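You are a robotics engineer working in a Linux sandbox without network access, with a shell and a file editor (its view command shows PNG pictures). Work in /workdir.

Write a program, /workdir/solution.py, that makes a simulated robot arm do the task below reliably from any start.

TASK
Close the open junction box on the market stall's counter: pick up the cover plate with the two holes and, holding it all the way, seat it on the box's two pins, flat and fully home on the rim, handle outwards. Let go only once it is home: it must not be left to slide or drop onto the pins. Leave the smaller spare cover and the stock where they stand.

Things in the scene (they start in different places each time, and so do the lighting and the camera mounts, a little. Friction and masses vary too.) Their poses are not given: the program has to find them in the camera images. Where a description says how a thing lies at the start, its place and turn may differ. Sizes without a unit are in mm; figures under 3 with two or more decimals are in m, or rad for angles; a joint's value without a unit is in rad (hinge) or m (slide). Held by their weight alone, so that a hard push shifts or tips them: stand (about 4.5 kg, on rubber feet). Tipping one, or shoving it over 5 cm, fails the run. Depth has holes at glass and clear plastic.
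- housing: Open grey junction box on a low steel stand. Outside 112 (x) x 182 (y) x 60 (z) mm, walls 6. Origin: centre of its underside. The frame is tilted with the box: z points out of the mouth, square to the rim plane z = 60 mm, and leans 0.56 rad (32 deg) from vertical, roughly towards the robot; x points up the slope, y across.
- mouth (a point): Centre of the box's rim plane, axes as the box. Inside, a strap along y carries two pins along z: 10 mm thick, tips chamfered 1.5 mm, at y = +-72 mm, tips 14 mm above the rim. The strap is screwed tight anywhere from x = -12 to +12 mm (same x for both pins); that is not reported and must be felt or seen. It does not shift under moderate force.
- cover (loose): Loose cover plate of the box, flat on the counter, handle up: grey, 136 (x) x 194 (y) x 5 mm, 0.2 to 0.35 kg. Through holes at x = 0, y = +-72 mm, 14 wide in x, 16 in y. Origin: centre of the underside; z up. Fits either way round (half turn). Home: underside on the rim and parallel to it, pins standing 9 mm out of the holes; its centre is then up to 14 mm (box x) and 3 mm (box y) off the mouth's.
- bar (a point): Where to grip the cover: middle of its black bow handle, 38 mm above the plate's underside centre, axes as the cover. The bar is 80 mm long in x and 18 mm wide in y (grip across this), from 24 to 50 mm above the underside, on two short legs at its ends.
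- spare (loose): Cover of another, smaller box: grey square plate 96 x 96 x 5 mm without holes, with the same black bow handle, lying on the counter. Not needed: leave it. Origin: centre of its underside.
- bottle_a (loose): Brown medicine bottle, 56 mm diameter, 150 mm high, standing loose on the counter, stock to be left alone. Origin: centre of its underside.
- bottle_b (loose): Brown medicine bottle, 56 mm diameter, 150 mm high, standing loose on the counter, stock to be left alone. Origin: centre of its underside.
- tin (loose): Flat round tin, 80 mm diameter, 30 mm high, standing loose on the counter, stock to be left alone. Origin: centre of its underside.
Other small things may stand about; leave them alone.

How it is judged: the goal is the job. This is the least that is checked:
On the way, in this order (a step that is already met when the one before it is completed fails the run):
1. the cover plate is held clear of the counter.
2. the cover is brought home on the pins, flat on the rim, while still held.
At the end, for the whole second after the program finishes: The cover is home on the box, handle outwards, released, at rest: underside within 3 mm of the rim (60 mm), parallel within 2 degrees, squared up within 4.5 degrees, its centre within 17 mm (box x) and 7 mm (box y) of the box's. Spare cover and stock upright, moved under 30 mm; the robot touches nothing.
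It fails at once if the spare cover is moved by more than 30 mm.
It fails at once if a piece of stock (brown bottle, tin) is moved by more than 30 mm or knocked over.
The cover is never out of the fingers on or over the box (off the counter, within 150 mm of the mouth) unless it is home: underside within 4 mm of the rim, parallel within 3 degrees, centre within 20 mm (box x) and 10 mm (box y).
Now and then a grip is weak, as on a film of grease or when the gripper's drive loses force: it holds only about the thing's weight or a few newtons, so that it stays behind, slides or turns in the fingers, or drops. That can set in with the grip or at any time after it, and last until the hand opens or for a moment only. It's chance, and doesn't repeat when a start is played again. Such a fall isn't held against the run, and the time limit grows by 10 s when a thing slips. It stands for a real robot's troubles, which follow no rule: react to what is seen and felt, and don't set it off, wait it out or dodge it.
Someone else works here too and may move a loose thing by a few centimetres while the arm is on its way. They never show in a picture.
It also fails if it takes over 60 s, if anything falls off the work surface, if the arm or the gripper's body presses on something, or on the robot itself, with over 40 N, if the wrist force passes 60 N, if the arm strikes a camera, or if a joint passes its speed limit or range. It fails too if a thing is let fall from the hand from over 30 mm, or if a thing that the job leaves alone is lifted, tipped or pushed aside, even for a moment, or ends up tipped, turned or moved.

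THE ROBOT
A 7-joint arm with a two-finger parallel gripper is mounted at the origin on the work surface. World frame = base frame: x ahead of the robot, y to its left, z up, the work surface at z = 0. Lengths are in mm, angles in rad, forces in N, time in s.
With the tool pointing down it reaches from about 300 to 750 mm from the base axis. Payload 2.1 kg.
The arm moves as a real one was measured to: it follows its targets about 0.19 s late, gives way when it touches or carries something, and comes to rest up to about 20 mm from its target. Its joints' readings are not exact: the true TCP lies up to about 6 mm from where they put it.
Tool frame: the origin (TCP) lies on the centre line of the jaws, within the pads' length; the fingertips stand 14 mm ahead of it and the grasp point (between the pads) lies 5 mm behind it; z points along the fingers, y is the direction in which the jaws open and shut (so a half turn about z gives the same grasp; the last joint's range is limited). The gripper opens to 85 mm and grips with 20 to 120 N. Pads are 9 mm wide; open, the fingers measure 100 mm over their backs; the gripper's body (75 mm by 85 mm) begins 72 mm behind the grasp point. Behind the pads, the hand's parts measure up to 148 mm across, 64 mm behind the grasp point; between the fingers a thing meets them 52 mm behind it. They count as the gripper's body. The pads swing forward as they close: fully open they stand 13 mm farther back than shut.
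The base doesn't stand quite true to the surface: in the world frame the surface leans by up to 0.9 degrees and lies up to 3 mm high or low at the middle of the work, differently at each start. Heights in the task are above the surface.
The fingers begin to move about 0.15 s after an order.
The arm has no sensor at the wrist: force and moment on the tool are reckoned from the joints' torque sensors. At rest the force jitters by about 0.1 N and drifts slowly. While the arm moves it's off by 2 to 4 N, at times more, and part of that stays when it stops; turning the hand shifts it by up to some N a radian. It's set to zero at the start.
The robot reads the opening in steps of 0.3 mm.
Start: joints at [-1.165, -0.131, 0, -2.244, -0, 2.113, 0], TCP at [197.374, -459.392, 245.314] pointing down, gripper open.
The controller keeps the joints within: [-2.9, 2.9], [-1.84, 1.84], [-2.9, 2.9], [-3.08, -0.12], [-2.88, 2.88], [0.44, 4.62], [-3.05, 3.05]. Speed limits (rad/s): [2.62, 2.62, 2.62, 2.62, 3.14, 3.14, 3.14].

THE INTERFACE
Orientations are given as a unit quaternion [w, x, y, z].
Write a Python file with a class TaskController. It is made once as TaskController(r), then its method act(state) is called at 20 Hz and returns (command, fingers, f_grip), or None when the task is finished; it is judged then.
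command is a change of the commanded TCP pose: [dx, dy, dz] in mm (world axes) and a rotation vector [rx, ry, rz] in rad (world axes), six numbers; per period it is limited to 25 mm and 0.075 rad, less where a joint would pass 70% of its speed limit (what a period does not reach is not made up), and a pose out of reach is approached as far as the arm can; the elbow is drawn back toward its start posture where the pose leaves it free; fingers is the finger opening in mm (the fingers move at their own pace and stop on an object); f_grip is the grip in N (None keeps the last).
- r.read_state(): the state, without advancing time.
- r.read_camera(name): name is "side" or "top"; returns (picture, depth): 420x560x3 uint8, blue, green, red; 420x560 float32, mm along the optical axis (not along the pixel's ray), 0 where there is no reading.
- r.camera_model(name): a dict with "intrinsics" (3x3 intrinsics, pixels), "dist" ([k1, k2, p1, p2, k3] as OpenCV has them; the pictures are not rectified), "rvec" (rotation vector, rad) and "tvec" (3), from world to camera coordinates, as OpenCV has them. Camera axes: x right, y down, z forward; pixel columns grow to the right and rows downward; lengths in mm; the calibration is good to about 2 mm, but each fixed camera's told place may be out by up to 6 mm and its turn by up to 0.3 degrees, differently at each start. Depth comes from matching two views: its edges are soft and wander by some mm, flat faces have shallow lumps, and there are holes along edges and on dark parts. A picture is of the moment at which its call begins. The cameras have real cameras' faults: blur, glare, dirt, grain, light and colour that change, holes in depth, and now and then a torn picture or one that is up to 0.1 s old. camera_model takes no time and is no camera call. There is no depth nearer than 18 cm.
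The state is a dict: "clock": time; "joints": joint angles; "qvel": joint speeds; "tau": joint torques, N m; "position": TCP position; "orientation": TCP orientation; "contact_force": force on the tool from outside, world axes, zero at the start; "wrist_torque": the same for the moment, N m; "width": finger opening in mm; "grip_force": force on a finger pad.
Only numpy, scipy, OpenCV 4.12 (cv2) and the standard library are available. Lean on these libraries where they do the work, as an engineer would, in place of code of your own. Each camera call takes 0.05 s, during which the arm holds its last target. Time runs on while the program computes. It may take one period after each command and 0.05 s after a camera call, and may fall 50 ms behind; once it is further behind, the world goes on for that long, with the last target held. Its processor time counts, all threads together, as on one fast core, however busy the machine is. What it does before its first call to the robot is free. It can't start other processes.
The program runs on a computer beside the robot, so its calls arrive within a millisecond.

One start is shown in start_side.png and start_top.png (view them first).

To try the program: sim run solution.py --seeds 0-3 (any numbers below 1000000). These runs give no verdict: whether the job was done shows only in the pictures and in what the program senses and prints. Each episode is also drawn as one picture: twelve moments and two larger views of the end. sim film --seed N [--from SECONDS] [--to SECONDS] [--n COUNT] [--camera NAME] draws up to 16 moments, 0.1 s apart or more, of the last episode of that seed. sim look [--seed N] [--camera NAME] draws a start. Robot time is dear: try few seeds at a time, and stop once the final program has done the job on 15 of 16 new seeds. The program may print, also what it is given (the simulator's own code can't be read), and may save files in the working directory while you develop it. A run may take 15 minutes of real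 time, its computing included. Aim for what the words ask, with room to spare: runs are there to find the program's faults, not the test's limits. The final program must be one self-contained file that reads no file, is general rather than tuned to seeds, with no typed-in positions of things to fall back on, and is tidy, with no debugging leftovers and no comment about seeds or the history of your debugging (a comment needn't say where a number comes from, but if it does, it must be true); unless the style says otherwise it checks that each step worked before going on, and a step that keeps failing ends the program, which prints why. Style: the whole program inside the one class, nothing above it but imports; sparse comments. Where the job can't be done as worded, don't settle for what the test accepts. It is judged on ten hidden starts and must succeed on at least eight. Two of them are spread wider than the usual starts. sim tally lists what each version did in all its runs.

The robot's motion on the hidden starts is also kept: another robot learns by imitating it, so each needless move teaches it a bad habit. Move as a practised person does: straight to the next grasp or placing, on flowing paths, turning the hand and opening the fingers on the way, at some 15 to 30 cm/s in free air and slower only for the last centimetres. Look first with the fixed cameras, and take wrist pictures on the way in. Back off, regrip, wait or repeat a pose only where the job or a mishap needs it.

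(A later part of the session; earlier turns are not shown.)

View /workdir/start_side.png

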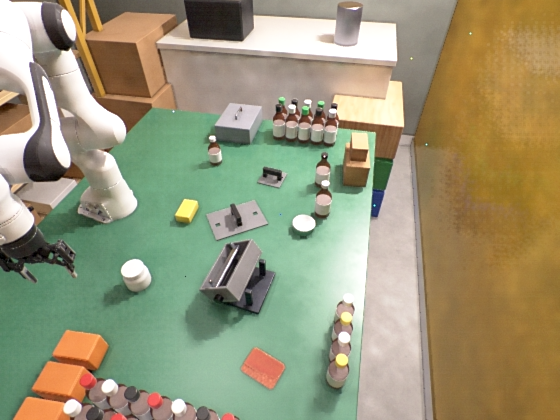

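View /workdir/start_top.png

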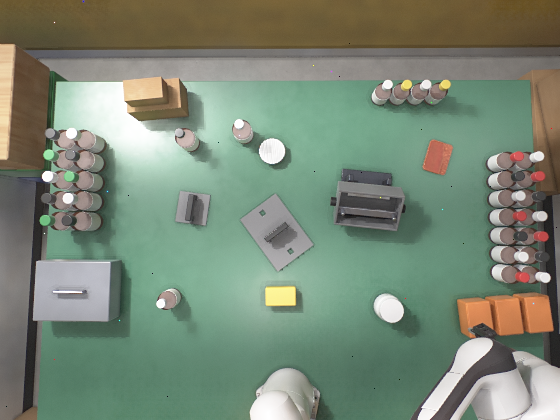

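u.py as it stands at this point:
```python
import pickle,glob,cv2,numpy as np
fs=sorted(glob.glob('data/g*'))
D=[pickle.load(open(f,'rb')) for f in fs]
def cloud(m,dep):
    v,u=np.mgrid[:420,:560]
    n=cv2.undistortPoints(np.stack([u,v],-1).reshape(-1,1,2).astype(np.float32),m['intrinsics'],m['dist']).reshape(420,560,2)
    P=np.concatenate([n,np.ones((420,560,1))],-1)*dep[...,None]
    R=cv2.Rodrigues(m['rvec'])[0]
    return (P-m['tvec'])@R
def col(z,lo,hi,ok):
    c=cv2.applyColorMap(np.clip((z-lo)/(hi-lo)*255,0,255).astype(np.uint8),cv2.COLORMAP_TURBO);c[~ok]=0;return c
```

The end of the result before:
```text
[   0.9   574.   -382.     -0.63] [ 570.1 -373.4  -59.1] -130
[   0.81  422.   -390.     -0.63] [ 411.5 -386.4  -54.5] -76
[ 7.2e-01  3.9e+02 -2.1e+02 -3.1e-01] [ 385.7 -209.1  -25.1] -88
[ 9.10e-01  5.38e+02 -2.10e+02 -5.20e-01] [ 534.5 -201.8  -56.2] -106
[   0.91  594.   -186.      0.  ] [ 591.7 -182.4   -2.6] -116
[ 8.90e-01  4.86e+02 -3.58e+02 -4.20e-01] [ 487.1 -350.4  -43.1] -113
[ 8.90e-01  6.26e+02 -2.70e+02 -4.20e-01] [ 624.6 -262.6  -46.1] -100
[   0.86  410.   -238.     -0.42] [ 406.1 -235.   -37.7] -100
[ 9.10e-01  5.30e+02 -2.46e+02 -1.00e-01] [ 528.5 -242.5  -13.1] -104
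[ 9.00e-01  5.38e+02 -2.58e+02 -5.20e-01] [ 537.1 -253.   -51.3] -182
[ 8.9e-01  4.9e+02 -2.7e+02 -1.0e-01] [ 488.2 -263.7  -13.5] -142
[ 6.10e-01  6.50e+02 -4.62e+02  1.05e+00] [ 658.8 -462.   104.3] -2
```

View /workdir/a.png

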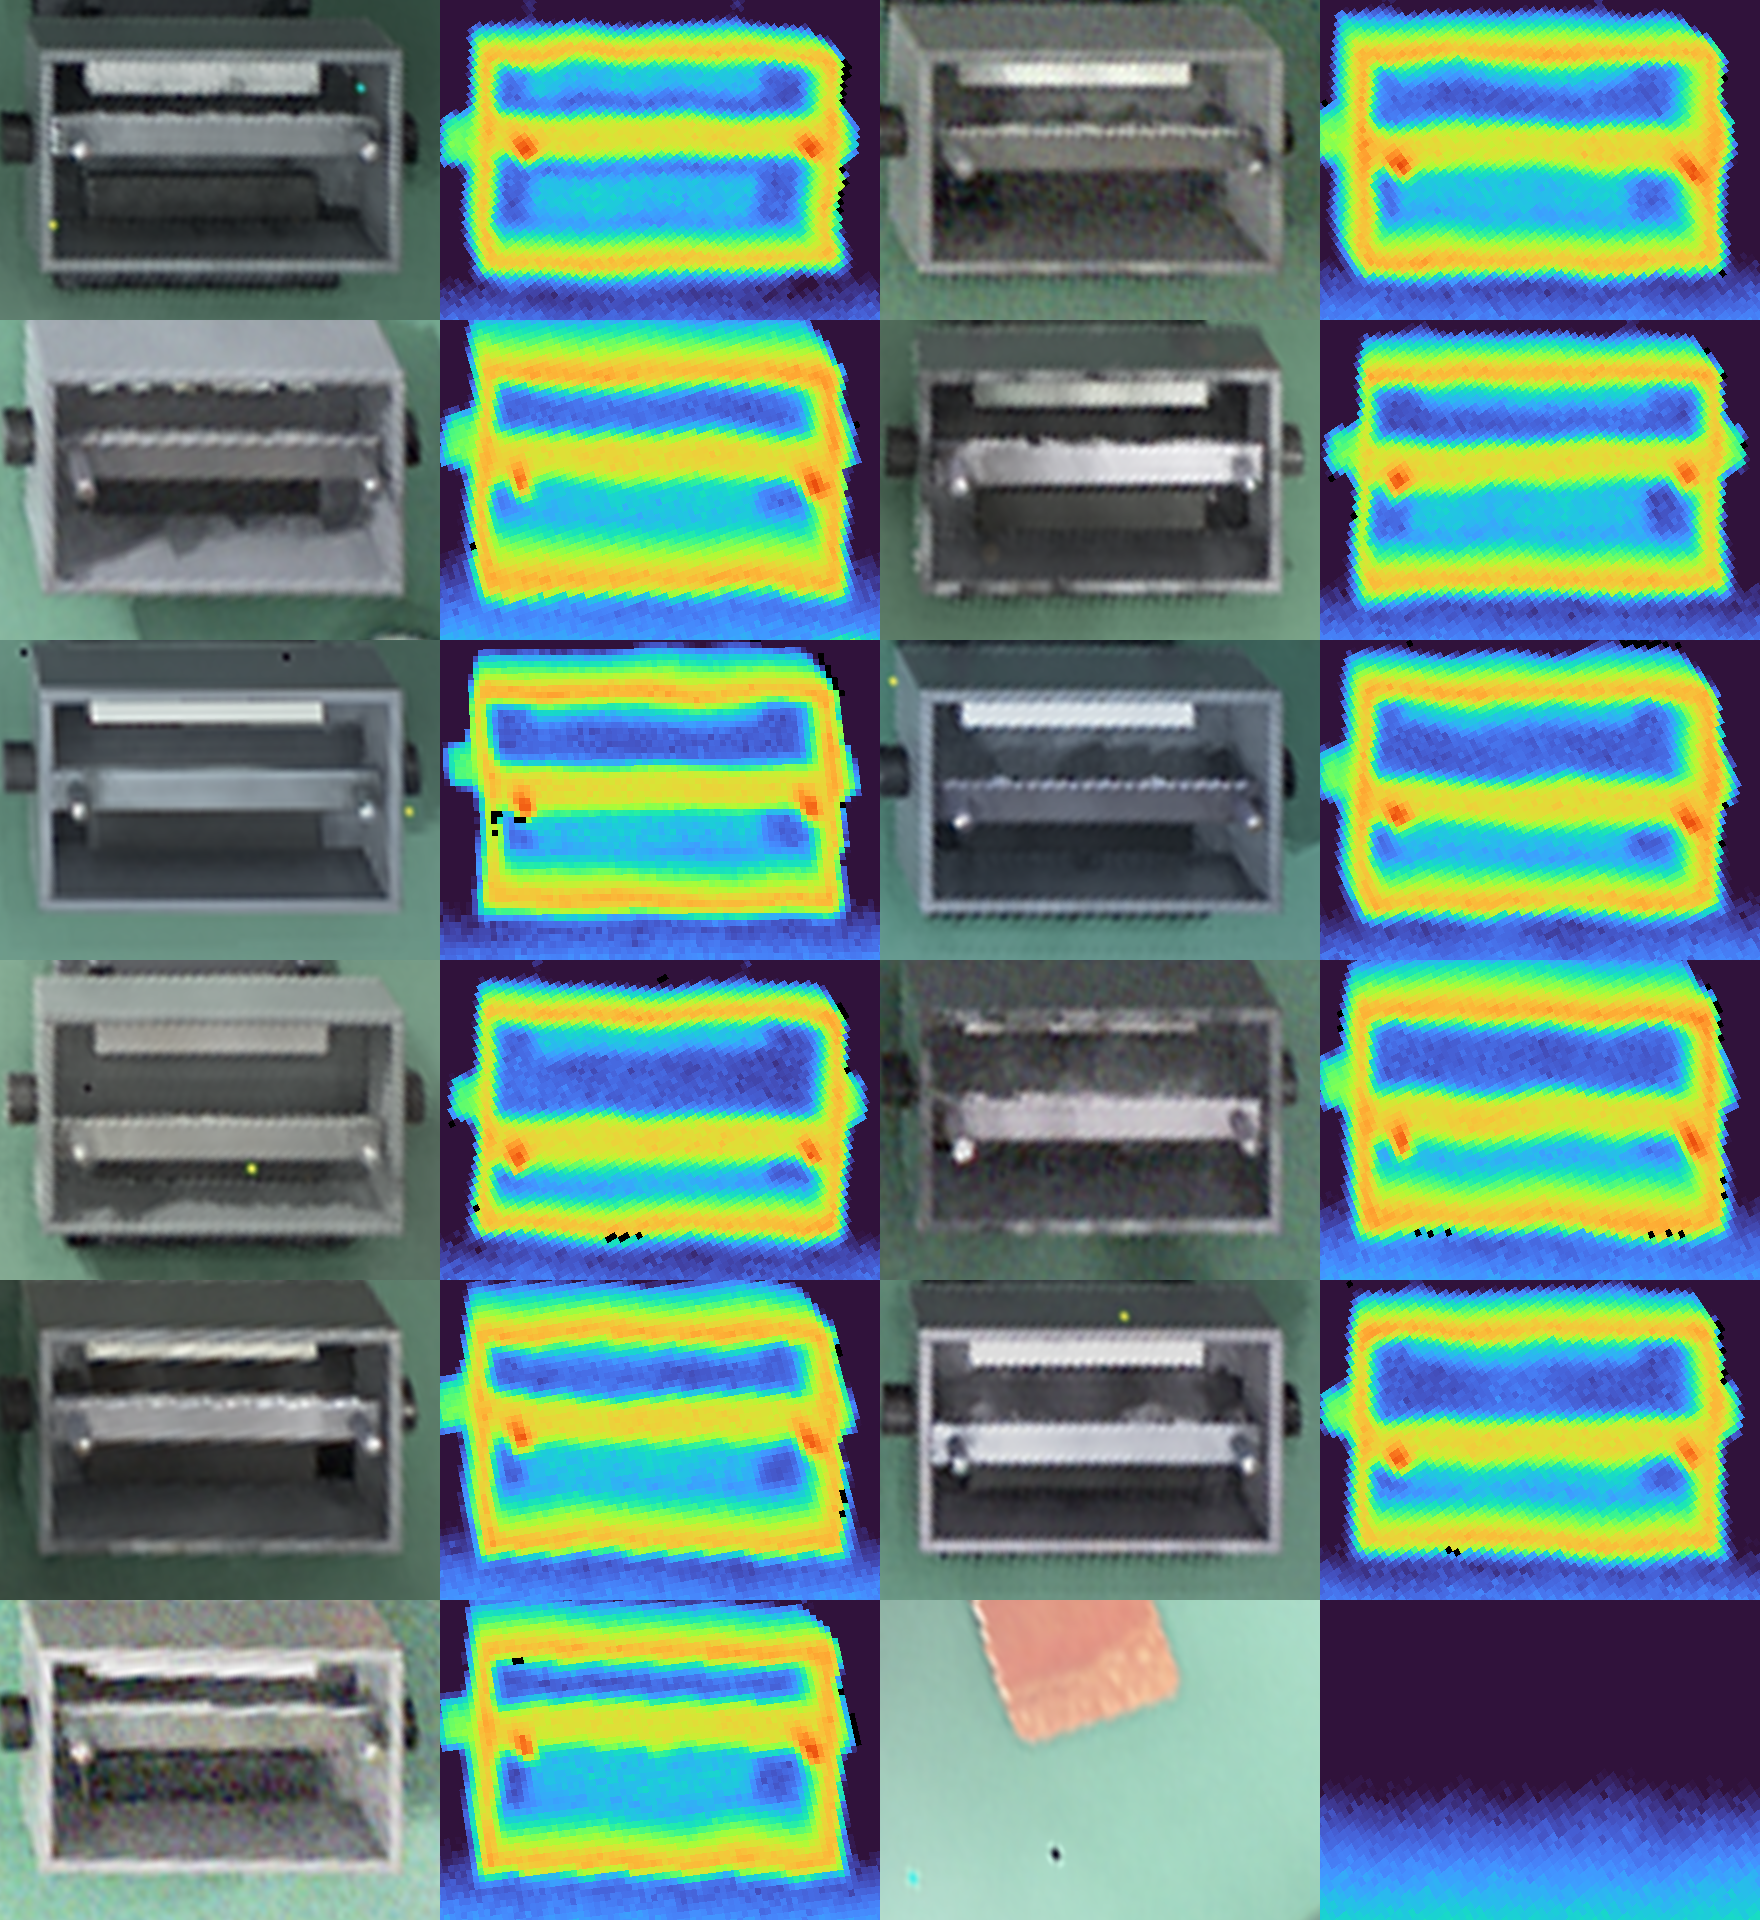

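```bash
cd /workdir; cat > vis.py <<'E'
from types import SimpleNamespace

import cv2
import numpy as np
from scipy.spatial.transform import Rotation


class TaskController:
    TILT = 0.56
    MIDDLE = np.array([525.0, 0.0, 0.0])
    MAP_CORNER, MAP_SHAPE, CELL = np.array([100.0, -700.0]), (200, 350), 4.0

    # Cameras

    def calibrate(self):
        """Level both cameras on the counter, whose frame is used from here on."""
        self.cams, leans, views = {}, [], {}
        for name in ("top", "side"):
            model = self.r.camera_model(name)
            pixels = np.mgrid[:560, :420].T.reshape(-1, 1, 2).astype(np.float32)
            rays = cv2.undistortPoints(pixels, model["intrinsics"], model["dist"]).reshape(420, 560, 2)
            rot = cv2.Rodrigues(model["rvec"])[0].T
            cam = self.cams[name] = SimpleNamespace(
                K=model["intrinsics"], dist=model["dist"], rot=rot, eye=-rot @ model["tvec"],
                rays=np.dstack([rays, np.ones((420, 560), np.float32)]))
            views[name] = self.look(name, 3 if name == "top" else 1)
            pts = self.cloud(views[name], np.s_[::4, ::4]).reshape(-1, 3) - self.MIDDLE
            pts = pts[(abs(pts) < [330, 550, 35]).all(1)]
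            design = np.c_[pts[:, :2], np.ones(len(pts))]
            plane = np.array([0, 0, np.median(pts[:, 2])])
            for band in (15, 7, 4, 4):
                keep = abs(design @ plane - pts[:, 2]) < band
                plane = np.linalg.lstsq(design[keep], pts[keep, 2], rcond=None)[0]
            leans.append([plane[1], -plane[0], 0])
            level = Rotation.from_rotvec(leans[-1]).as_matrix().T
            cam.rot = level @ cam.rot
            cam.eye = level @ (cam.eye - self.MIDDLE - [0, 0, plane[2]]) + self.MIDDLE
        self.lean = Rotation.from_rotvec(np.mean(leans, 0))
        return views["top"], views["side"]

    def look(self, name, frames=1):
        shots = [self.r.read_camera(name) for _ in range(frames)]
        image = sum(s[0].astype(np.float32) for s in shots) / frames
        with np.errstate(invalid="ignore"):
            depth = sum(s[1] for s in shots) / sum((s[1] > 0).astype(np.float32) for s in shots)
        return SimpleNamespace(cam=self.cams[name], image=image, depth=depth)

    @staticmethod
    def cloud(view, window=np.s_[:, :]):
        cam = view.cam
        return (cam.rays[window] * view.depth[window][..., None]) @ cam.rot.T + cam.eye

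    @staticmethod
    def project(cam, pts):
        local = ((pts.reshape(-1, 3) - cam.eye) @ cam.rot).astype(np.float32)
        x, y = local[:, 0] / local[:, 2], local[:, 1] / local[:, 2]
        k1, k2, p1, p2, k3 = map(float, cam.dist)
        r2 = x * x + y * y
        radial = 1 + r2 * (k1 + r2 * (k2 + r2 * k3))
        u = x * radial + 2 * p1 * x * y + p2 * (r2 + 2 * x * x)
        v = y * radial + 2 * p2 * x * y + p1 * (r2 + 2 * y * y)
        pixels = np.stack([u * cam.K[0, 0] + cam.K[0, 2], v * cam.K[1, 1] + cam.K[1, 2]], -1)
        return pixels.astype(np.float32), local[:, 2]

    def colours(self, view, pts):
        pixels = self.project(view.cam, pts)[0].reshape(len(pts), -1, 2)
        return cv2.remap(view.image, pixels, None, cv2.INTER_CUBIC).reshape(pts.shape)

    def gaps(self, view, pts):
        """How far the seen surface lies behind each point along its ray; nan without depth."""
        pixels, depth = self.project(view.cam, pts)
        seen = cv2.remap(view.depth, pixels[None], None, cv2.INTER_NEAREST, borderValue=np.nan)
        return (seen[0] - depth).reshape(pts.shape[:-1])

    def height_map(self, view):
        pts = self.cloud(view).reshape(-1, 3)
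        pts = pts[(pts[:, 2] > 8) & (pts[:, 2] < 230)]
        cells = np.rint((pts[:, :2] - self.MAP_CORNER) / self.CELL).astype(int)
        inside = ((cells >= 0) & (cells < self.MAP_SHAPE)).all(1)
        heights = np.zeros(self.MAP_SHAPE)
        np.maximum.at(heights, tuple(cells[inside].T), pts[inside, 2])
        return cv2.morphologyEx(heights.astype(np.float32), cv2.MORPH_CLOSE, np.ones((3, 3)))

    # Model fitting

    @staticmethod
    def grid(xs, ys, z):
        return np.array([[x, y, z] for x in xs for y in ys], float)

    @staticmethod
    def outline(half_x, half_y, z, count):
        """Points along the four sides of a rectangle, and their outward normals."""
        along = np.linspace(-0.9, 0.9, count)[:, None]
        normals = np.array([[1, 0, 0], [-1, 0, 0], [0, 1, 0], [0, -1, 0]], float)
        pts = [(n + along * n[[1, 0, 2]]) * [half_x, half_y, 0] + [0, 0, z] for n in normals]
        return np.vstack(pts), np.repeat(normals, count, 0)

    @staticmethod
    def refine(score, pos, rot, steps, turn_axes=None):
        """Coarse-to-fine search over shift and turn in a body's own x-y plane."""
        offsets = np.mgrid[-2:3, -2:3, -2:3].reshape(3, -1).T
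        for step in steps:
            shifts = pos + step * offsets[:, :2] @ rot.as_matrix()[:, :2].T
            turns = rot * Rotation.from_rotvec(np.outer(offsets[:, 2] * step / 90, [0, 0, 1]))
            frames = turns.as_matrix().transpose(0, 2, 1)
            scores = score(lambda pts: pts @ frames + shifts[:, None])
            best = np.argmax(scores)
            pos, rot = shifts[best], turns[best]
        return pos, rot, scores[best]

    def find_box(self, view):
        """Centre of the mouth, the box's axes, and the strap's offset along x."""
        sin, cos = np.sin(self.TILT), np.cos(self.TILT)
        u, v = np.mgrid[-30:31, -30:31] * self.CELL
        matches = []
        for yaw in np.radians(np.arange(-90, 70, 8)):
            x, y = u * np.cos(yaw) + v * np.sin(yaw), v * np.cos(yaw) - u * np.sin(yaw)
            body = (abs(y) < 91) & (x > -56 * cos) & (x < 56 * cos + 60 * sin)
            hollow = (abs(y) < 85) & (abs(x) < 50 * cos) & (abs(x) > 10)
            shape = body * np.minimum(105 + x * sin / cos, 105 + (56 - x * cos) / sin) - 45 * hollow
            mask = cv2.dilate(body.astype(np.uint8), np.ones((7, 7))).astype(np.float32)
            shape = cv2.GaussianBlur(shape.astype(np.float32), (0, 0), 1) * mask
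            misfit = cv2.filter2D(self.heights ** 2, -1, mask) - 2 * cv2.filter2D(self.heights, -1, shape)
            worst, _, cell, _ = cv2.minMaxLoc(misfit / np.sum(shape ** 2) + 1)
            matches.append((worst, yaw, cell[::-1]))
        misfit, yaw, cell = min(matches)
        pos = np.r_[self.MAP_CORNER + self.CELL * np.array(cell), 105]
        rot = Rotation.from_euler("ZY", [yaw, -self.TILT])
        rim, out = self.outline(53, 88, 0, 24)
        band = np.vstack([rim - 5.5 * out, rim, rim + 5.5 * out])

        def ridge(place):
            grey = self.colours(view, place(band)).mean(-1).reshape(-1, 3, 12, 8).mean(-1)
            rise = 2 * grey[:, 1] - grey[:, 0] - grey[:, 2]
            return np.arcsinh(rise / 20).mean(1)

        pos, rot, quality = self.refine(ridge, pos, rot, (4, 2, 1, 0.4))
        return pos, rot, misfit, quality
E
cat > t.py <<'E'
from u import *
from vis import *
import time
class R:
    def __init__(s,d): s.d=d;s.i=0
    def camera_model(s,n): return s.d[n+'_m']
    def read_camera(s,n): s.i+=1; return s.d[n][s.i%4]
cv2.setNumThreads(1)
for i,d in enumerate(D):
    c=TaskController();c.r=R(d);t=time.process_time();top,side=c.calibrate();t1=time.process_time();c.heights=c.height_map(top);t2=time.process_time()
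    p,r,m,q=c.find_box(top);t3=time.process_time()
    # strap
    xs=np.arange(-30,30,.25);ys=np.linspace(-55,55,40)
    W=lambda P:r.apply(P.reshape(-1,3)).reshape(P.shape)+p
    G=lambda z:W(c.grid(xs,ys,z).reshape(len(xs),-1,3))
    g=np.nanmean(c.gaps(top,G(-12)),1);k=g<12;sd=xs[k].mean();gz=np.median(g[abs(xs-sd)<5])
    I=c.colours(top,G(-12)).mean((1,2));e=np.roll(I,-8)-np.roll(I,8);e[abs(xs-sd+10)>6]=0;se=xs[e.argmax()]+10
    tips=[]
    for y0 in(-72,72):
        yy=y0+np.arange(-10,10.1,.25);J=c.colours(top,W(c.grid(xs,yy,14).reshape(len(xs),-1,3))).mean(-1)
        J=cv2.GaussianBlur(J,(0,0),6)-cv2.GaussianBlur(J,(0,0),20);J[abs(xs-sd)>5]=-9;J[:,abs(yy-y0)>4]=-9
        a,b=np.unravel_index(J.argmax(),J.shape);tips+=[xs[a]-se,yy[b]-y0,J.max()]
    ray=r.inv().apply(top.cam.eye-p);ray/=ray[2]
    print(i,p.round(1),np.degrees(r.as_euler('ZYX')).round(1),'%.2f %.2f'%(m,q),'strap d %.1f e %.1f w %.1f gz %.1f'%(sd,se,k.sum()/4,gz),np.round(tips,1),ray.round(2),np.diff([t,t1,t2,t3]).round(2))
E
python3 t.py
```

```text
0 [ 570.4 -374.9  101. ] [-33.7 -32.1  -0.2] 0.12 2.47 strap d 7.5 e 8.5 w 17.8 gz -0.1 [  1.    1.8  83.2   1.    1.5 102.1] [0.34 0.23 1.  ] [0.1  0.02 0.19]
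1 [ 411.5 -387.3  103.1] [-30.5 -32.   -1.8] 0.14 1.86 strap d 0.8 e -0.5 w 17.8 gz 2.6 [ 3.5  1.  46.4  3.  -0.2 53.1] [0.46 0.32 1.  ] [0.06 0.01 0.2 ]
2 [ 385.6 -208.7  105.3] [-13.5 -32.   -2.4] 0.13 2.04 strap d 3.8 e 2.8 w 16.8 gz 3.9 [ 5.8  1.2 71.   4.  -2.5 63.8] [0.68 0.19 1.  ] [0.05 0.02 0.18]
3 [ 534.9 -202.   102.3] [-31.7 -32.1  -1.2] 0.10 2.16 strap d 3.2 e 2.8 w 17.2 gz 1.8 [ 1.8 -0.8 73.2  1.2 -2.  85.2] [0.45 0.1  1.  ] [0.05 0.01 0.19]
4 [ 592.1 -182.9  102.6] [ -1.2 -32.1  -0.4] 0.09 2.39 strap d -0.2 e -0.8 w 17.5 gz 1.5 [  1.5   2.2  82.8   2.2   1.  104.2] [0.49 0.18 1.  ] [0.05 0.01 0.19]
5 [ 487.6 -350.2  103.2] [-24.  -32.1  -1. ] 0.12 2.21 strap d -7.1 e -6.5 w 17.5 gz 2.0 [ 1.8  0.2 65.6  2.5  0.2 99.1] [0.45 0.29 1.  ] [0.05 0.01 0.19]
6 [ 624.8 -263.3  104.1] [-26.5 -32.1   0.2] 0.12 2.17 strap d -14.8 e -14.5 w 19.2 gz 2.4 [ 3.   0.8 67.5  3.2  0.2 75.7] [0.36 0.15 1.  ] [0.05 0.01 0.18]
7 [ 405.9 -235.8  105.3] [-23.  -32.    2.6] 0.12 2.19 strap d -5.5 e -7.5 w 17.2 gz 4.2 [  3.5   2.2  88.9  -0.2   1.5 114.6] [0.63 0.3  1.  ] [0.05 0.01 0.18]
8 [ 528.7 -243.   102.9] [ -7.  -32.1  -1.6] 0.11 2.25 strap d 3.0 e 3.5 w 18.8 gz 1.0 [ 2.8  0.  99.   2.  -2.  77.5] [0.55 0.22 1.  ] [0.05 0.01 0.19]
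9 [ 536.9 -253.4  103.7] [-30.2 -32.    2.2] 0.12 2.86 strap d -6.6 e -7.0 w 18.0 gz 2.5 [ 1.2  1.8 96.5  1.8  1.2 82.2] [0.46 0.23 1.  ] [0.05 0.01 0.18]
10 [ 488.4 -264.4  102.4] [ -7.3 -32.1  -1.4] 0.12 2.58 strap d 11.4 e 8.8 w 18.5 gz 2.6 [ 4.2  1.2 56.9  2.2  0.5 87.9] [0.57 0.23 1.  ] [0.05 0.01 0.18]
11 [ 365.5 -341.3  103.4] [-33.2 -32.1  -0.4] 0.12 1.88 strap d -6.9 e -9.5 w 18.0 gz 3.4 [ 1.8  1.5 34.5  1.8 -1.2 33.2] [0.51 0.31 1.  ] [0.05 0.01 0.19]
```

```bash
cd /workdir; python3 - <<'E'
s=open('vis.py').read()
s=s[:s.index("    @staticmethod\n    def refine")]
s+='''    @staticmethod
    def refine(score, pos, rot, steps, frame=np.eye(3)):
        """Coarse-to-fine search over shift and turn in the x-y plane of a frame."""
        offsets = np.mgrid[-2:3, -2:3, -2:3].reshape(3, -1).T
        for step in steps:
            shifts = pos + step * offsets[:, :2] @ frame[:, :2].T
            turns = Rotation.from_rotvec(np.outer(offsets[:, 2] * step / 90, frame[:, 2])) * rot
            axes = turns.as_matrix().transpose(0, 2, 1)
            scores = score(lambda pts: pts @ axes + shifts[:, None])
            best = np.argmax(scores)
            pos, rot = shifts[best], turns[best]
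        return pos, rot, scores[best]

    def match_box(self):
        """Rough pose of the mouth, from the box's shape in the height map."""
        sin, cos = np.sin(self.TILT), np.cos(self.TILT)
        heights = cv2.GaussianBlur(self.heights, (0, 0), 1)[::2, ::2]
        u, v = np.mgrid[-30:31, -30:31] * self.CELL
        level, matches = 105, []
        for yaw in np.radians(np.arange(-100, 100, 7)):
            x, y = u * np.cos(yaw) + v * np.sin(yaw), v * np.cos(yaw) - u * np.sin(yaw)
            body = (abs(y) < 91) & (x > -56 * cos) & (x < 56 * cos + 60 * sin)
            hollow = (abs(y) < 85) & (abs(x) < 50 * cos) & (abs(x) > 10)
            shape = body * (level + np.minimum(x * sin / cos, (56 - x * cos) / sin)) - 45.0 * hollow
            mask = cv2.dilate(body.astype(np.float32), np.ones((7, 7)))[::2, ::2]
            shape = cv2.GaussianBlur(shape, (0, 0), 1.4)[::2, ::2] * mask
            misfit = cv2.filter2D(heights ** 2, -1, mask) - 2 * cv2.filter2D(heights, -1, shape)
            least, _, cell, _ = cv2.minMaxLoc(misfit / np.sum(shape ** 2) + 1)
            matches.append((least, yaw, cell[::-1]))
        misfit, yaw, cell = min(matches)
        if misfit > 0.3:
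            raise RuntimeError("the open box is not in view")
        pos = np.r_[self.MAP_CORNER + 2 * self.CELL * np.array(cell), level]
        return pos, Rotation.from_euler("ZY", [yaw, -self.TILT])

    def find_box(self, view):
        """The point of the rim plane midway between the pins, and the box's axes."""
        rim, out = self.outline(53, 88, 0, 24)
        band = np.vstack([rim - 5.5 * out, rim, rim + 5.5 * out])

        def ridge(place):
            grey = self.colours(view, place(band)).mean(-1).reshape(-1, 3, 12, 8).mean(-1)
            return np.arcsinh((2 * grey[:, 1] - grey[:, 0] - grey[:, 2]) / 20).mean(1)

        pos, rot, _ = self.refine(ridge, *self.match_box(), (4, 2, 1, 0.4))
        xs = np.arange(-30, 30, 0.25)

        def section(ys, z):
            return (rot.apply(self.grid(xs, ys, z)) + pos).reshape(len(xs), -1, 3)

        # Depth gives the strap's rough place and the box's height.
        strap = section(np.linspace(-55, 55, 40), self.STRAP_Z)
        gaps = np.nanmedian(self.gaps(view, strap), 1)
        rough = np.mean(xs[(gaps < 12) & (abs(xs) < 26)])
        shift = (pos - view.cam.eye) / np.linalg.norm(pos - view.cam.eye) * np.median(gaps[abs(xs - rough) < 5])
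        # Its lower edge and the bright pin tips give its exact place.
        grey = self.colours(view, strap).mean((1, 2))
        edge = np.roll(grey, -8) - np.roll(grey, 8)
        by_edge = xs[np.argmax(edge * (abs(xs - rough + 10) < 6))] + 10
        tips = self.colours(view, section([-73.5, -72, -70.5, 70.5, 72, 73.5], 14)).mean((1, 2))
        spot = 2 * tips - np.roll(tips, 24) - np.roll(tips, -24)
        by_tips = xs[np.argmax(spot * (abs(xs - rough) < 6))]
        offset = np.clip(np.median([rough, by_edge, by_tips]), -12, 12)
        self.dbg = (rough, by_edge, by_tips)
        return pos + shift + rot.apply([offset, 0, 0]), rot, offset

    def handles(self, view, window=np.s_[:, :]):
        """Poses of all bow handles standing on the counter."""
        pts = self.cloud(view, window)
        tall = (pts[..., 2] > 32) & (pts[..., 2] < 62)
        count, labels, stats, _ = cv2.connectedComponentsWithStats(tall.astype(np.uint8))
        found = []
        for i in np.flatnonzero((stats[:, 4] > 35) & (stats[:, 4] < 450)):
            left, top, width, height = stats[i, :4]
            patch = np.s_[top:top + height, left:left + width]
            blob = pts[patch][labels[patch] == i]
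            spread, axes = np.linalg.eigh(np.cov(blob[:, :2].T))
            if spread[0] < 9 ** 2 and 16 ** 2 < spread[1] < 30 ** 2 and np.median(blob[:, 2]) > 41:
                yaw = np.arctan2(axes[1, 1], axes[0, 1])
                found.append((np.r_[blob[:, :2].mean(0), 0], Rotation.from_rotvec([0, 0, yaw])))
        return found

    def fit_plate(self, view, pos, rot, steps, frame=np.eye(3), half=(68, 97)):
        """Fit the plate's outline where nothing hides it; also the share of it that shows as an edge."""
        pts, out = self.outline(*half, 4, 30)
        clear = ~(self.gaps(view, rot.apply(np.stack([pts - 6 * out, pts + 6 * out]).reshape(-1, 3)) + pos) < -25)
        clear = clear.reshape(2, -1, 6).all((0, 2))
        pairs = np.vstack([pts - 2.2 * out, pts + 2.2 * out])

        def contrast(place):
            sides = self.colours(view, place(pairs)).reshape(-1, 2, 20, 6, 3).mean(3)
            step = sides[:, 0] - sides[:, 1]
            step -= 0.5 * step.mean(-1, keepdims=True)
            return np.arcsinh(np.linalg.norm(step, axis=-1) / 10) @ clear / 20

        return self.refine(contrast, pos, rot, steps, frame)

    def plate_step(self, view, pos, rot):
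        """Height of the cover's two ends over the counter round them: 5 for the cover, 0 for the spare."""
        ends = self.grid(np.linspace(-60, 60, 30), np.r_[-90:-57:4, 58:91:4], 0)
        around = np.vstack([self.outline(68 + d, 97 + d, 0, 40)[0] for d in (9, 13, 17, 21)])
        gaps = [self.gaps(view, rot.apply(pts) + pos) for pts in (around, ends)]
        outer, inner = (np.mean(g[abs(g + 2) < 12]) for g in gaps)
        return outer - inner
'''
s=s.replace("    TILT = 0.56\n","    TILT = 0.56\n    STRAP_Z = -16.0\n")
open('vis.py','w').write(s)
E
cat > t.py <<'E'
from u import *
from vis import *
import time
class R:
    def __init__(s,d): s.d=d;s.i=0
    def camera_model(s,n): return s.d[n+'_m']
    def read_camera(s,n): s.i+=1; return s.d[n][s.i%4]
cv2.setNumThreads(1)
for i,d in enumerate(D):
    c=TaskController();c.r=R(d);t=time.process_time();top,side=c.calibrate();t1=time.process_time();c.heights=c.height_map(top);t2=time.process_time()
    p,r,o=c.find_box(top);t3=time.process_time()
    print(i,p.round(1),np.degrees(r.as_euler('ZYX')).round(1),np.round(c.dbg,1),np.diff([t,t1,t2,t3]).round(2))
    for n,v in(('top',top),('side',side)):
      for p,r in c.handles(v):
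        t=time.process_time();p2,r2,q=c.fit_plate(v,p,r,(3,1.5,.6));t=time.process_time()-t;_,_,q2=c.fit_plate(v,p,r,(3,1.5,.6),half=(48,48))
        print('    ',n,p2.round(1)[:2],(p2-p).round(1)[:2],np.degrees([r2.as_rotvec()[2]%np.pi,(r2*r.inv()).as_rotvec()[2]]).round(1),'q %.2f %.2f step %.1f t %.3f'%(q,q2,c.plate_step(v,p,r),t))
E
python3 t.py
```

```text
0 [ 575.1 -376.9  109.2] [-33.8 -32.1   0. ] [6.4 7.2 9.8] [0.14 0.01 0.09]
     top [726.3 586.5] [-8.7  3.6] [157.2   6.5] q 0.19 0.27 step 0.6 t 0.008
     top [735.6 110.1] [10.2 -4.2] [115.3   3.1] q 0.20 0.33 step 0.8 t 0.008
     top [ 599.5 -601.7] [-0.9  1.5] [7.5 6.1] q 0.08 0.29 step 0.3 t 0.008
     top [522.7  62. ] [ 2.4 -1.5] [150.7   3.2] q 0.10 1.73 step 0.4 t 0.008
     top [504.3 430.3] [0.9 2.4] [99.   0.6] q 2.07 0.21 step 4.4 t 0.008
     side [494.1 438.6] [-0.9  2.4] [98.9  3.8] q 1.63 0.27 step 4.9 t 0.008
     side [524.4  62.4] [8.4 1.2] [144.5  -2.3] q 0.23 1.43 step -0.1 t 0.008
     side [ 536.1 -301.9] [-7.5  2.1] [53.5 -5.3] q 0.04 0.05 step -0.8 t 0.008
1 [ 410.9 -386.2  104.3] [-31.3 -32.1   0. ] [-1.  -2.5  3. ] [0.05 0.01 0.09]
     top [758.6 288.7] [0.  2.4] [129.2  -1. ] q 0.40 0.71 step -0.7 t 0.008
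     top [532.9  90.5] [ 2.4 -5.4] [ 0.6 -1. ] q 0.36 1.93 step 0.0 t 0.008
     top [505.  590.5] [0. 6.] [173.9   2.5] q 0.31 0.77 step 0.2 t 0.008
     top [465.9 327.6] [-1.5  0.6] [62.7  2.3] q 2.25 0.35 step 5.3 t 0.008
     side [463.7 331.3] [2.1 6. ] [62.7  0.6] q 1.84 0.63 step 5.6 t 0.008
     side [520.8 106.6] [-10.2   9.6] [176.4  -1.1] q 0.18 1.25 step 1.2 t 0.008
2 [ 386.3 -209.4  106.8] [-14.3 -32.1   0. ] [1.  0.  6.8] [0.05 0.01 0.09]
     top [ 863.3 -341.9] [-9.6  8.1] [93.5  6.5] q 0.28 0.37 step -0.5 t 0.008
     top [526.8 344.4] [0. 0.] [128.4  -3.2] q 2.45 0.80 step 4.3 t 0.008
     top [499.5 570.3] [-2.1 -6. ] [ 5.1 -1. ] q 0.30 0.45 step 0.2 t 0.007
     top [465.6  76.7] [3.  5.4] [171.6  -5.7] q 0.18 2.10 step 0.4 t 0.007
     top [ 452.3 -282.1] [ 0.6 -3. ] [78.6  2.7] q 0.06 0.56 step -0.3 t 0.008
     side [529.8 350.7] [-2.4  6.9] [128.1   0. ] q 1.66 0.55 step 5.9 t 0.008
     side [480.2  76.1] [10.2  1.5] [168.9  -4.6] q 0.18 1.34 step -0.5 t 0.008
3 [ 535.9 -202.4  105.8] [-32.2 -32.1  -0. ] [1.8 1.  4.5] [0.05 0.01 0.08]
     top [753.3 259.4] [6.  2.4] [148.5   4.4] q 0.31 0.29 step 0.1 t 0.008
     top [516.7  81.1] [-2.1  6.6] [16.5 -0.4] q 0.11 1.62 step -0.2 t 0.007
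     top [488.4 424.8] [2.1 0. ] [136.6  -1. ] q 1.96 0.47 step 4.5 t 0.008
     side [485. 424.] [0. 6.] [137.1   2.9] q 1.22 0.41 step 4.6 t 0.008
4 [ 589.6 -182.3  104.3] [ -1.4 -32.1  -0. ] [-2.8 -2.2  1.5] [0.05 0.01 0.08]
     top [ 644.  -605.5] [-2.4 -9.6] [3.1 0. ] q 0.14 0.23 step 0.3 t 0.008
     top [523.1 351.8] [ 0.9 -0.6] [54.4  1.5] q 2.26 0.56 step 4.8 t 0.007
     top [464.4  47.9] [-6.6 -5.4] [ 7.5 -5.5] q 0.12 1.95 step -0.0 t 0.007
     side [ 581.4 -287.6] [10.2 -5.1] [156.7   2.5] q 0.12 0.28 step -0.5 t 0.008
5 [ 481.  -346.9  101.1] [-24.3 -32.1   0. ] [-9.  -8.5 -4.2] [0.05 0.01 0.08]
     top [ 878.8 -395.8] [9.6 4.5] [80.7 -6.5] q 0.16 0.17 step 0.3 t 0.008
     top [742.6 177.9] [ 7.2 10.2] [111.7   0.2] q 0.29 0.34 step 0.7 t 0.008
     top [546.6  45.6] [-0.9  0.9] [163.2   2.5] q 2.17 0.68 step 5.1 t 0.008
     top [467.7 324.5] [-10.2   6. ] [3.2 6.5] q 0.15 1.85 step -0.5 t 0.008
     side [617.7 584.7] [-4.5 -3. ] [49.5  6.1] q 0.45 0.37 step -1.5 t 0.008
     side [475.9 312.2] [ 0.  -6.6] [175.6   3.8] q 0.09 1.29 step -0.6 t 0.008
     side [879.5 321.1] [ 6.9 -6. ] [180.  -1.] q 0.64 0.75 step -1.0 t 0.008
     side [547.   45.6] [-0.6  4.5] [162.2   0.6] q 0.49 0.20 step 5.3 t 0.008
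6 [ 615.4 -258.    99.2] [-26.4 -32.1   0. ] [-15.5 -15.5 -11.2] [0.05 0.01 0.09]
     top [ 867.4 -292.9] [-10.2   2.4] [91.8  6.1] q 0.17 0.73 step -0.3 t 0.008
     top [ 602.3 -185.6] [-10.2   6. ] [57.3 -0.8] q 0.14 0.25 step 0.9 t 0.008
     top [509.1  38.3] [-0.6 -2.4] [1.2 0.4] q 0.10 2.02 step 0.5 t 0.008
     top [450.6 315.7] [-0.6  1.5] [21.7 -0.4] q 2.29 0.23 step 5.1 t 0.008
     side [876.6 306.7] [  5.1 -10.2] [ 1.6 -3.2] q 0.73 0.62 step 1.7 t 0.008
     side [801.8 150. ] [6.3 0.9] [178.1  -6.5] q 0.28 0.35 step -0.7 t 0.007
     side [516.   38.2] [ 5.4 -0.3] [170.5  -6.5] q 0.19 1.45 step -0.2 t 0.007
7 [ 399.9 -233.   101.5] [-22.  -32.1   0. ] [ -7.9 -10.   -4.8] [0.05 0.01 0.08]
     top [600.6 327.5] [ 6.9 -5.1] [30.3  5.3] q 0.43 2.07 step 0.2 t 0.008
     top [503.7 121.6] [0.9 1.5] [158.6  -0.4] q 2.34 0.52 step 6.2 t 0.008
     side [885.3 316.9] [  5.1 -10.2] [179.1  -3.4] q 0.40 0.31 step 0.8 t 0.008
     side [777.4 169.3] [-10.2  -4.2] [176.6  -6.5] q 0.11 0.07 step 2.9 t 0.008
     side [ 381.3 -217.8] [ 4.5 -1.5] [64.2 -3.2] q 0.01 0.00 step 2.6 t 0.008
8 [ 529.8 -242.4  107.2] [ -7.3 -32.1   0. ] [1.  1.5 6. ] [0.05 0.01 0.09]
     top [545.6 -12.5] [0.6 0. ] [151.3   3.2] q 2.07 0.34 step 5.2 t 0.008
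     top [497.7 586.8] [-3.9  7.5] [171.   -2.5] q 0.13 0.09 step -0.2 t 0.008
     top [461.8 295.3] [5.4 2.7] [161.6   3.2] q 0.10 1.65 step 0.1 t 0.008
     top [385.8 621.7] [-3.9 -2.1] [89.9 -0.6] q 0.12 0.05 step 0.0 t 0.008
     side [460.  294.4] [ 0.6 10.2] [157.9  -0.6] q 0.14 1.05 step 1.1 t 0.008
     side [877.5 303.9] [  1.5 -10.2] [5.6 0. ] q 0.56 0.38 step 0.2 t 0.008
     side [544.1 -16.4] [-1.5  5.1] [151.1   2.5] q 1.16 0.60 step 7.4 t 0.008
9 [ 530.5 -249.2  101. ] [-29.4 -32.1   0. ] [-8.8 -8.8 -5.2] [0.05 0.01 0.08]
     top [757.1 263.6] [9.  2.7] [120.3  -6.5] q 0.37 0.48 step -0.2 t 0.008
     top [540.9  60.1] [-3.6  6. ] [10.4  1. ] q 0.17 2.11 step -0.3 t 0.007
     top [503.2 323.4] [-1.5  0.9] [39.5  4.2] q 2.53 0.73 step 4.7 t 0.007
     side [498.7 332. ] [-2.4  2.1] [39.4 -2.9] q 1.49 0.51 step 5.7 t 0.007
     side [548.6  64.6] [5.1 6. ] [177.5  -6.5] q 0.16 0.97 step 1.6 t 0.008
10 [ 496.2 -265.2  109.4] [ -7.7 -32.1   0. ] [ 9.2  6.2 12.2] [0.05 0.01 0.08]
     top [ 871.9 -409.4] [-9.  -8.7] [78.8 -6.5] q 0.70 0.49 step -1.3 t 0.008
     top [ 650.5 -599. ] [-6.   6.6] [177.5  -3.8] q 0.41 0.62 step 0.1 t 0.007
     top [652.3 140.4] [0.9 0.9] [136.3   4.2] q 2.66 0.49 step 5.1 t 0.008
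     top [ 586.5 -217. ] [3.6 0. ] [111.6  -2.3] q 0.33 0.64 step -0.8 t 0.007
     top [484.2 308.1] [-6.  -5.1] [177.    4.2] q 0.30 1.62 step -0.3 t 0.007
     side [639.7 144.9] [0.  7.5] [136.6   1.5] q 1.37 0.46 step 5.7 t 0.007
     side [ 556.8 -313. ] [-1.2 10.2] [119.7   4.8] q 0.25 0.47 step 0.1 t 0.007
     side [ 464.6 -346.9] [0.6 9.6] [166.7  -4.6] q 0.10 0.16 step -0.7 t 0.007
11 [ 359.3 -336.6   99.7] [-33.4 -32.1   0. ] [ -8.9 -11.5  -7.8] [0.05 0.01 0.08]
     top [ 860.3 -348.6] [-8.4 -3.6] [77.3 -6.1] q 0.19 0.19 step -0.2 t 0.008
     top [752.   69.8] [-7.5 -5.4] [100.2  -1. ] q 0.18 0.16 step 0.6 t 0.007
     top [575.1 122.5] [-0.6  0. ] [110.6   0. ] q 1.89 0.23 step 5.8 t 0.007
     top [527.1 346.4] [6.6 2.4] [ 5.5 -2.7] q 0.10 1.52 step 0.0 t 0.008
     top [494.5 584.6] [3.6 8.1] [176.2   2.7] q 0.29 0.23 step 0.6 t 0.007
     top [ 388.4 -600.5] [10.2  6.3] [1.3 4.6] q 0.39 0.27 step 0.1 t 0.007
     side [541.  344.9] [10.2 10.2] [177.6  -6.5] q 0.22 0.88 step -1.0 t 0.008
     side [867.9 320.2] [-10.2   3.3] [18.   6.5] q 0.43 0.65 step 0.3 t 0.007
     side [582.9 119.7] [-2.4  7.5] [110.3  -3.2] q 1.77 0.65 step 6.6 t 0.007
     side [782.9  58.5] [-10.2   3.6] [17.7  6.5] q 0.36 0.22 step -1.0 t 0.008
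```

```bash
cd /workdir; sed -i 's/STRAP_Z = -16.0/STRAP_Z = -8.0/; s/level, matches = 105/level, matches = 98/' vis.py; python3 t.py | grep -v '^ '
cat vis.py > e1.py; cat >> e1.py <<'E'

    def __init__(s,r):
        s.r=r;s.gen=s.run();s.log=[];s.shots=[];s.f=85;s.g=60;s.tag=''
    def act(s,st):
        s.st=st;s.p=s.lean.inv().apply(st['position']-s.MIDDLE)+s.MIDDLE if hasattr(s,'lean') else None
        try: return next(s.gen)
        except StopIteration:
            import pickle
            pickle.dump((s.log,s.shots,s.box,s.cov),open('e1_%d.pk'%s.box[0][0],'wb'))
    def send(s,p,R):
        d=p-s.cp;w=(R*s.cR.inv()).as_rotvec();s.cp=p;s.cR=R
        s.log.append(dict(s.st,cp=p,cR=R,p=s.p,R=s.lean.inv()*Rotation.from_quat(np.roll(s.st['orientation'],-1)),tag=s.tag,F=s.lean.inv().apply(s.st['contact_force'])))
        return np.r_[s.lean.apply(d),s.lean.apply(w)],s.f,s.g
    def mv(s,p,R,T,hold=0,tag=None):
        if tag:s.tag=tag
        p0,R0=s.cp,s.cR;w=(R*R0.inv()).as_rotvec();n=int(T*20)
        for i in range(1,n+1+int(hold*20)):
            u=min(1,i/n);u=u*u*(3-2*u)
            yield s.send(p0+(p-p0)*u,Rotation.from_rotvec(w*u)*R0)
    def snap(s): s.shots.append((len(s.log),s.tag,s.look('top'),s.look('side')))
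    def run(s):
        top,side=s.calibrate();s.heights=s.height_map(top);s.box=bp,bR,_=s.find_box(top)
        c=max((s.fit_plate(top,p,r,(3,1.5,.6)) for p,r in s.handles(top)),key=lambda x:x[2]);s.cov=c
        s.shots.append((0,'start',top,side))
        s.cp=s.lean.inv().apply(s.st['position']-s.MIDDLE)+s.MIDDLE;s.p=s.cp;s.cR=s.lean.inv()*Rotation.from_quat(np.roll(s.st['orientation'],-1))
        flip=Rotation.from_rotvec([np.pi,0,0]);yaw=c[1].as_rotvec()[2];yaw=(yaw+.3+np.pi/2)%np.pi-np.pi/2-.3
        R=Rotation.from_rotvec([0,0,yaw])*flip;Z=np.array([0,0,1.])
        yield from s.mv(c[0]+Z*230,R,3.5,.5,'over');s.snap();s.f=60
        yield from s.mv(c[0]+Z*110,R,.8,.5,'over2');s.snap()
        yield from s.mv(c[0]+Z*33,R,.8,1,'down');s.snap()
        s.f=0;s.g=100
        yield from s.mv(s.cp,R,1.2,0,'close')
        yield from s.mv(c[0]+Z*230,R,1.2,.7,'lift');s.snap()
        R=bR*flip;n=bR.apply(Z);x=bR.apply([1,0,0]);y=bR.apply([0,1,0])
        yield from s.mv(bp+n*150,R,3,.5,'carry');s.snap()
        yield from s.mv(bp+n*75,R,1,1,'hover');s.snap()
        P=s.cp
        for d in (x*2,x*4,x*6,x*4,x*2,x*0,y*3,y*6,y*3,y*0):
            yield from s.mv(P+d,R,.1,.5,'steps')
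        yield from s.mv(P+x*12,R,1.5,.5,'ramp');s.snap()
        s.tag='push';F0=s.st['contact_force']
        for i in range(120):
            yield s.send(s.cp-n*.5,R)
            if (s.st['contact_force']-F0)@n>18:break
        yield from s.mv(s.cp,R,1,0,'pushed');s.snap()
        yield from s.mv(s.cp+n*4,R,.5,.5,'ease')
        yield from s.mv(s.cp-x*20,R,3,.5,'slide');s.snap()
        yield from s.mv(s.cp-n*10,R,1,.5,'home');s.snap()
E
sim run e1.py --seeds 0-1; ls pics *.pk
```

```text
0 [ 577.5 -380.9  102.3] [-33.8 -32.1   0. ] [9.  9.8 9.8] [0.14 0.02 0.08]
1 [ 413.1 -390.7   97.6] [-31.3 -32.1   0. ] [2.5 1.  2.8] [0.05 0.01 0.08]
2 [ 389.9 -212.3  100. ] [-14.3 -32.1   0. ] [6.6 5.8 8. ] [0.05 0.01 0.08]
3 [ 538.5 -205.1   98.6] [-32.2 -32.1  -0. ] [5.4 4.8 4.5] [0.05 0.01 0.08]
4 [ 593.8 -183.8   97.5] [ -1.4 -32.1  -0. ] [2.  1.2 1.2] [0.05 0.01 0.08]
5 [ 483.3 -352.3   94.4] [-25.2 -32.1   0. ] [-4.1 -3.5 -2.8] [0.05 0.01 0.08]
6 [ 616.4 -260.2   91. ] [-26.6 -32.1  -0. ] [-13.  -12.8 -11.5] [0.05 0.01 0.08]
7 [ 401.7 -235.9   93.9] [-22.  -32.1   0. ] [-2.8 -5.  -4.5] [0.05 0.01 0.08]
8 [ 533.6 -245.1  100.4] [ -7.5 -32.1   0. ] [5.1 5.5 5.8] [0.05 0.01 0.08]
9 [ 533.6 -252.4   94.1] [-29.6 -32.1   0. ] [-5.1 -5.2 -5.5] [0.05 0.01 0.08]
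10 [ 498.5 -267.4  101.6] [ -8.  -32.1   0. ] [13.8 11.  12.8] [0.05 0.01 0.08]
11 [ 359.7 -339.9   91.6] [-33.4 -32.1   0. ] [-4.6 -7.2 -7.8] [0.05 0.01 0.08]
seed 0: stopped at 37.08 s: the program stopped with an error, or used up its computing time (37.08 s, 0.13 s of it while the program computed)
  peaks (forces smoothed over 0.04 s; joint_speed as a share of its limit): {'wrist_N': 19.36, 'joint_speed': 0.41}
  printed:
    Traceback (most recent call last):
      File "/workdir/e1.py", line 208, in act
        try: return next(s.gen)
                    ~~~~^^^^^^^
    StopIteration
    
    During handling of the above exception, another exception occurred:
    
    Traceback (most recent call last):
      File "/workdir/e1.py", line 211, in act
        pickle.dump((s.log,s.shots,s.box,s.cov),open('e1_%d.pk'%s.box[0][0],'wb'))
        ~~~~~~~~~~~^^^^^^^^^^^^^^^^^^^^^^^^^^^^^^^^^^^^^^^^^^^^^^^^^^^^^^^^^^^^^^^
    OSError: [Errno 27] File too large
seed 1: stopped at 37.33 s: the program stopped with an error, or used up its computing time (37.33 s, 0.12 s of it while the program computed)
  peaks (forces smoothed over 0.04 s; joint_speed as a share of its limit): {'wrist_N': 23.18, 'joint_speed': 0.33}
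  printed:
    Traceback (most recent call last):
      File "/workdir/e1.py", line 208, in act
        try: return next(s.gen)
                    ~~~~^^^^^^^
    StopIteration
    
    During handling of the above exception, another exception occurred:
    
    Traceback (most recent call last):
      File "/workdir/e1.py", line 211, in act
        pickle.dump((s.log,s.shots,s.box,s.cov),open('e1_%d.pk'%s.box[0][0],'wb'))
        ~~~~~~~~~~~^^^^^^^^^^^^^^^^^^^^^^^^^^^^^^^^^^^^^^^^^^^^^^^^^^^^^^^^^^^^^^^
    OSError: [Errno 27] File too large
seed 0 drawn, picture: /workdir/pics/film_14_0.png
seed 1 drawn, picture: /workdir/pics/film_14_1.png
2 run
e1_577.pk
e1_593.pk
q.pk

pics:
film_14_0.png
film_14_1.png
```

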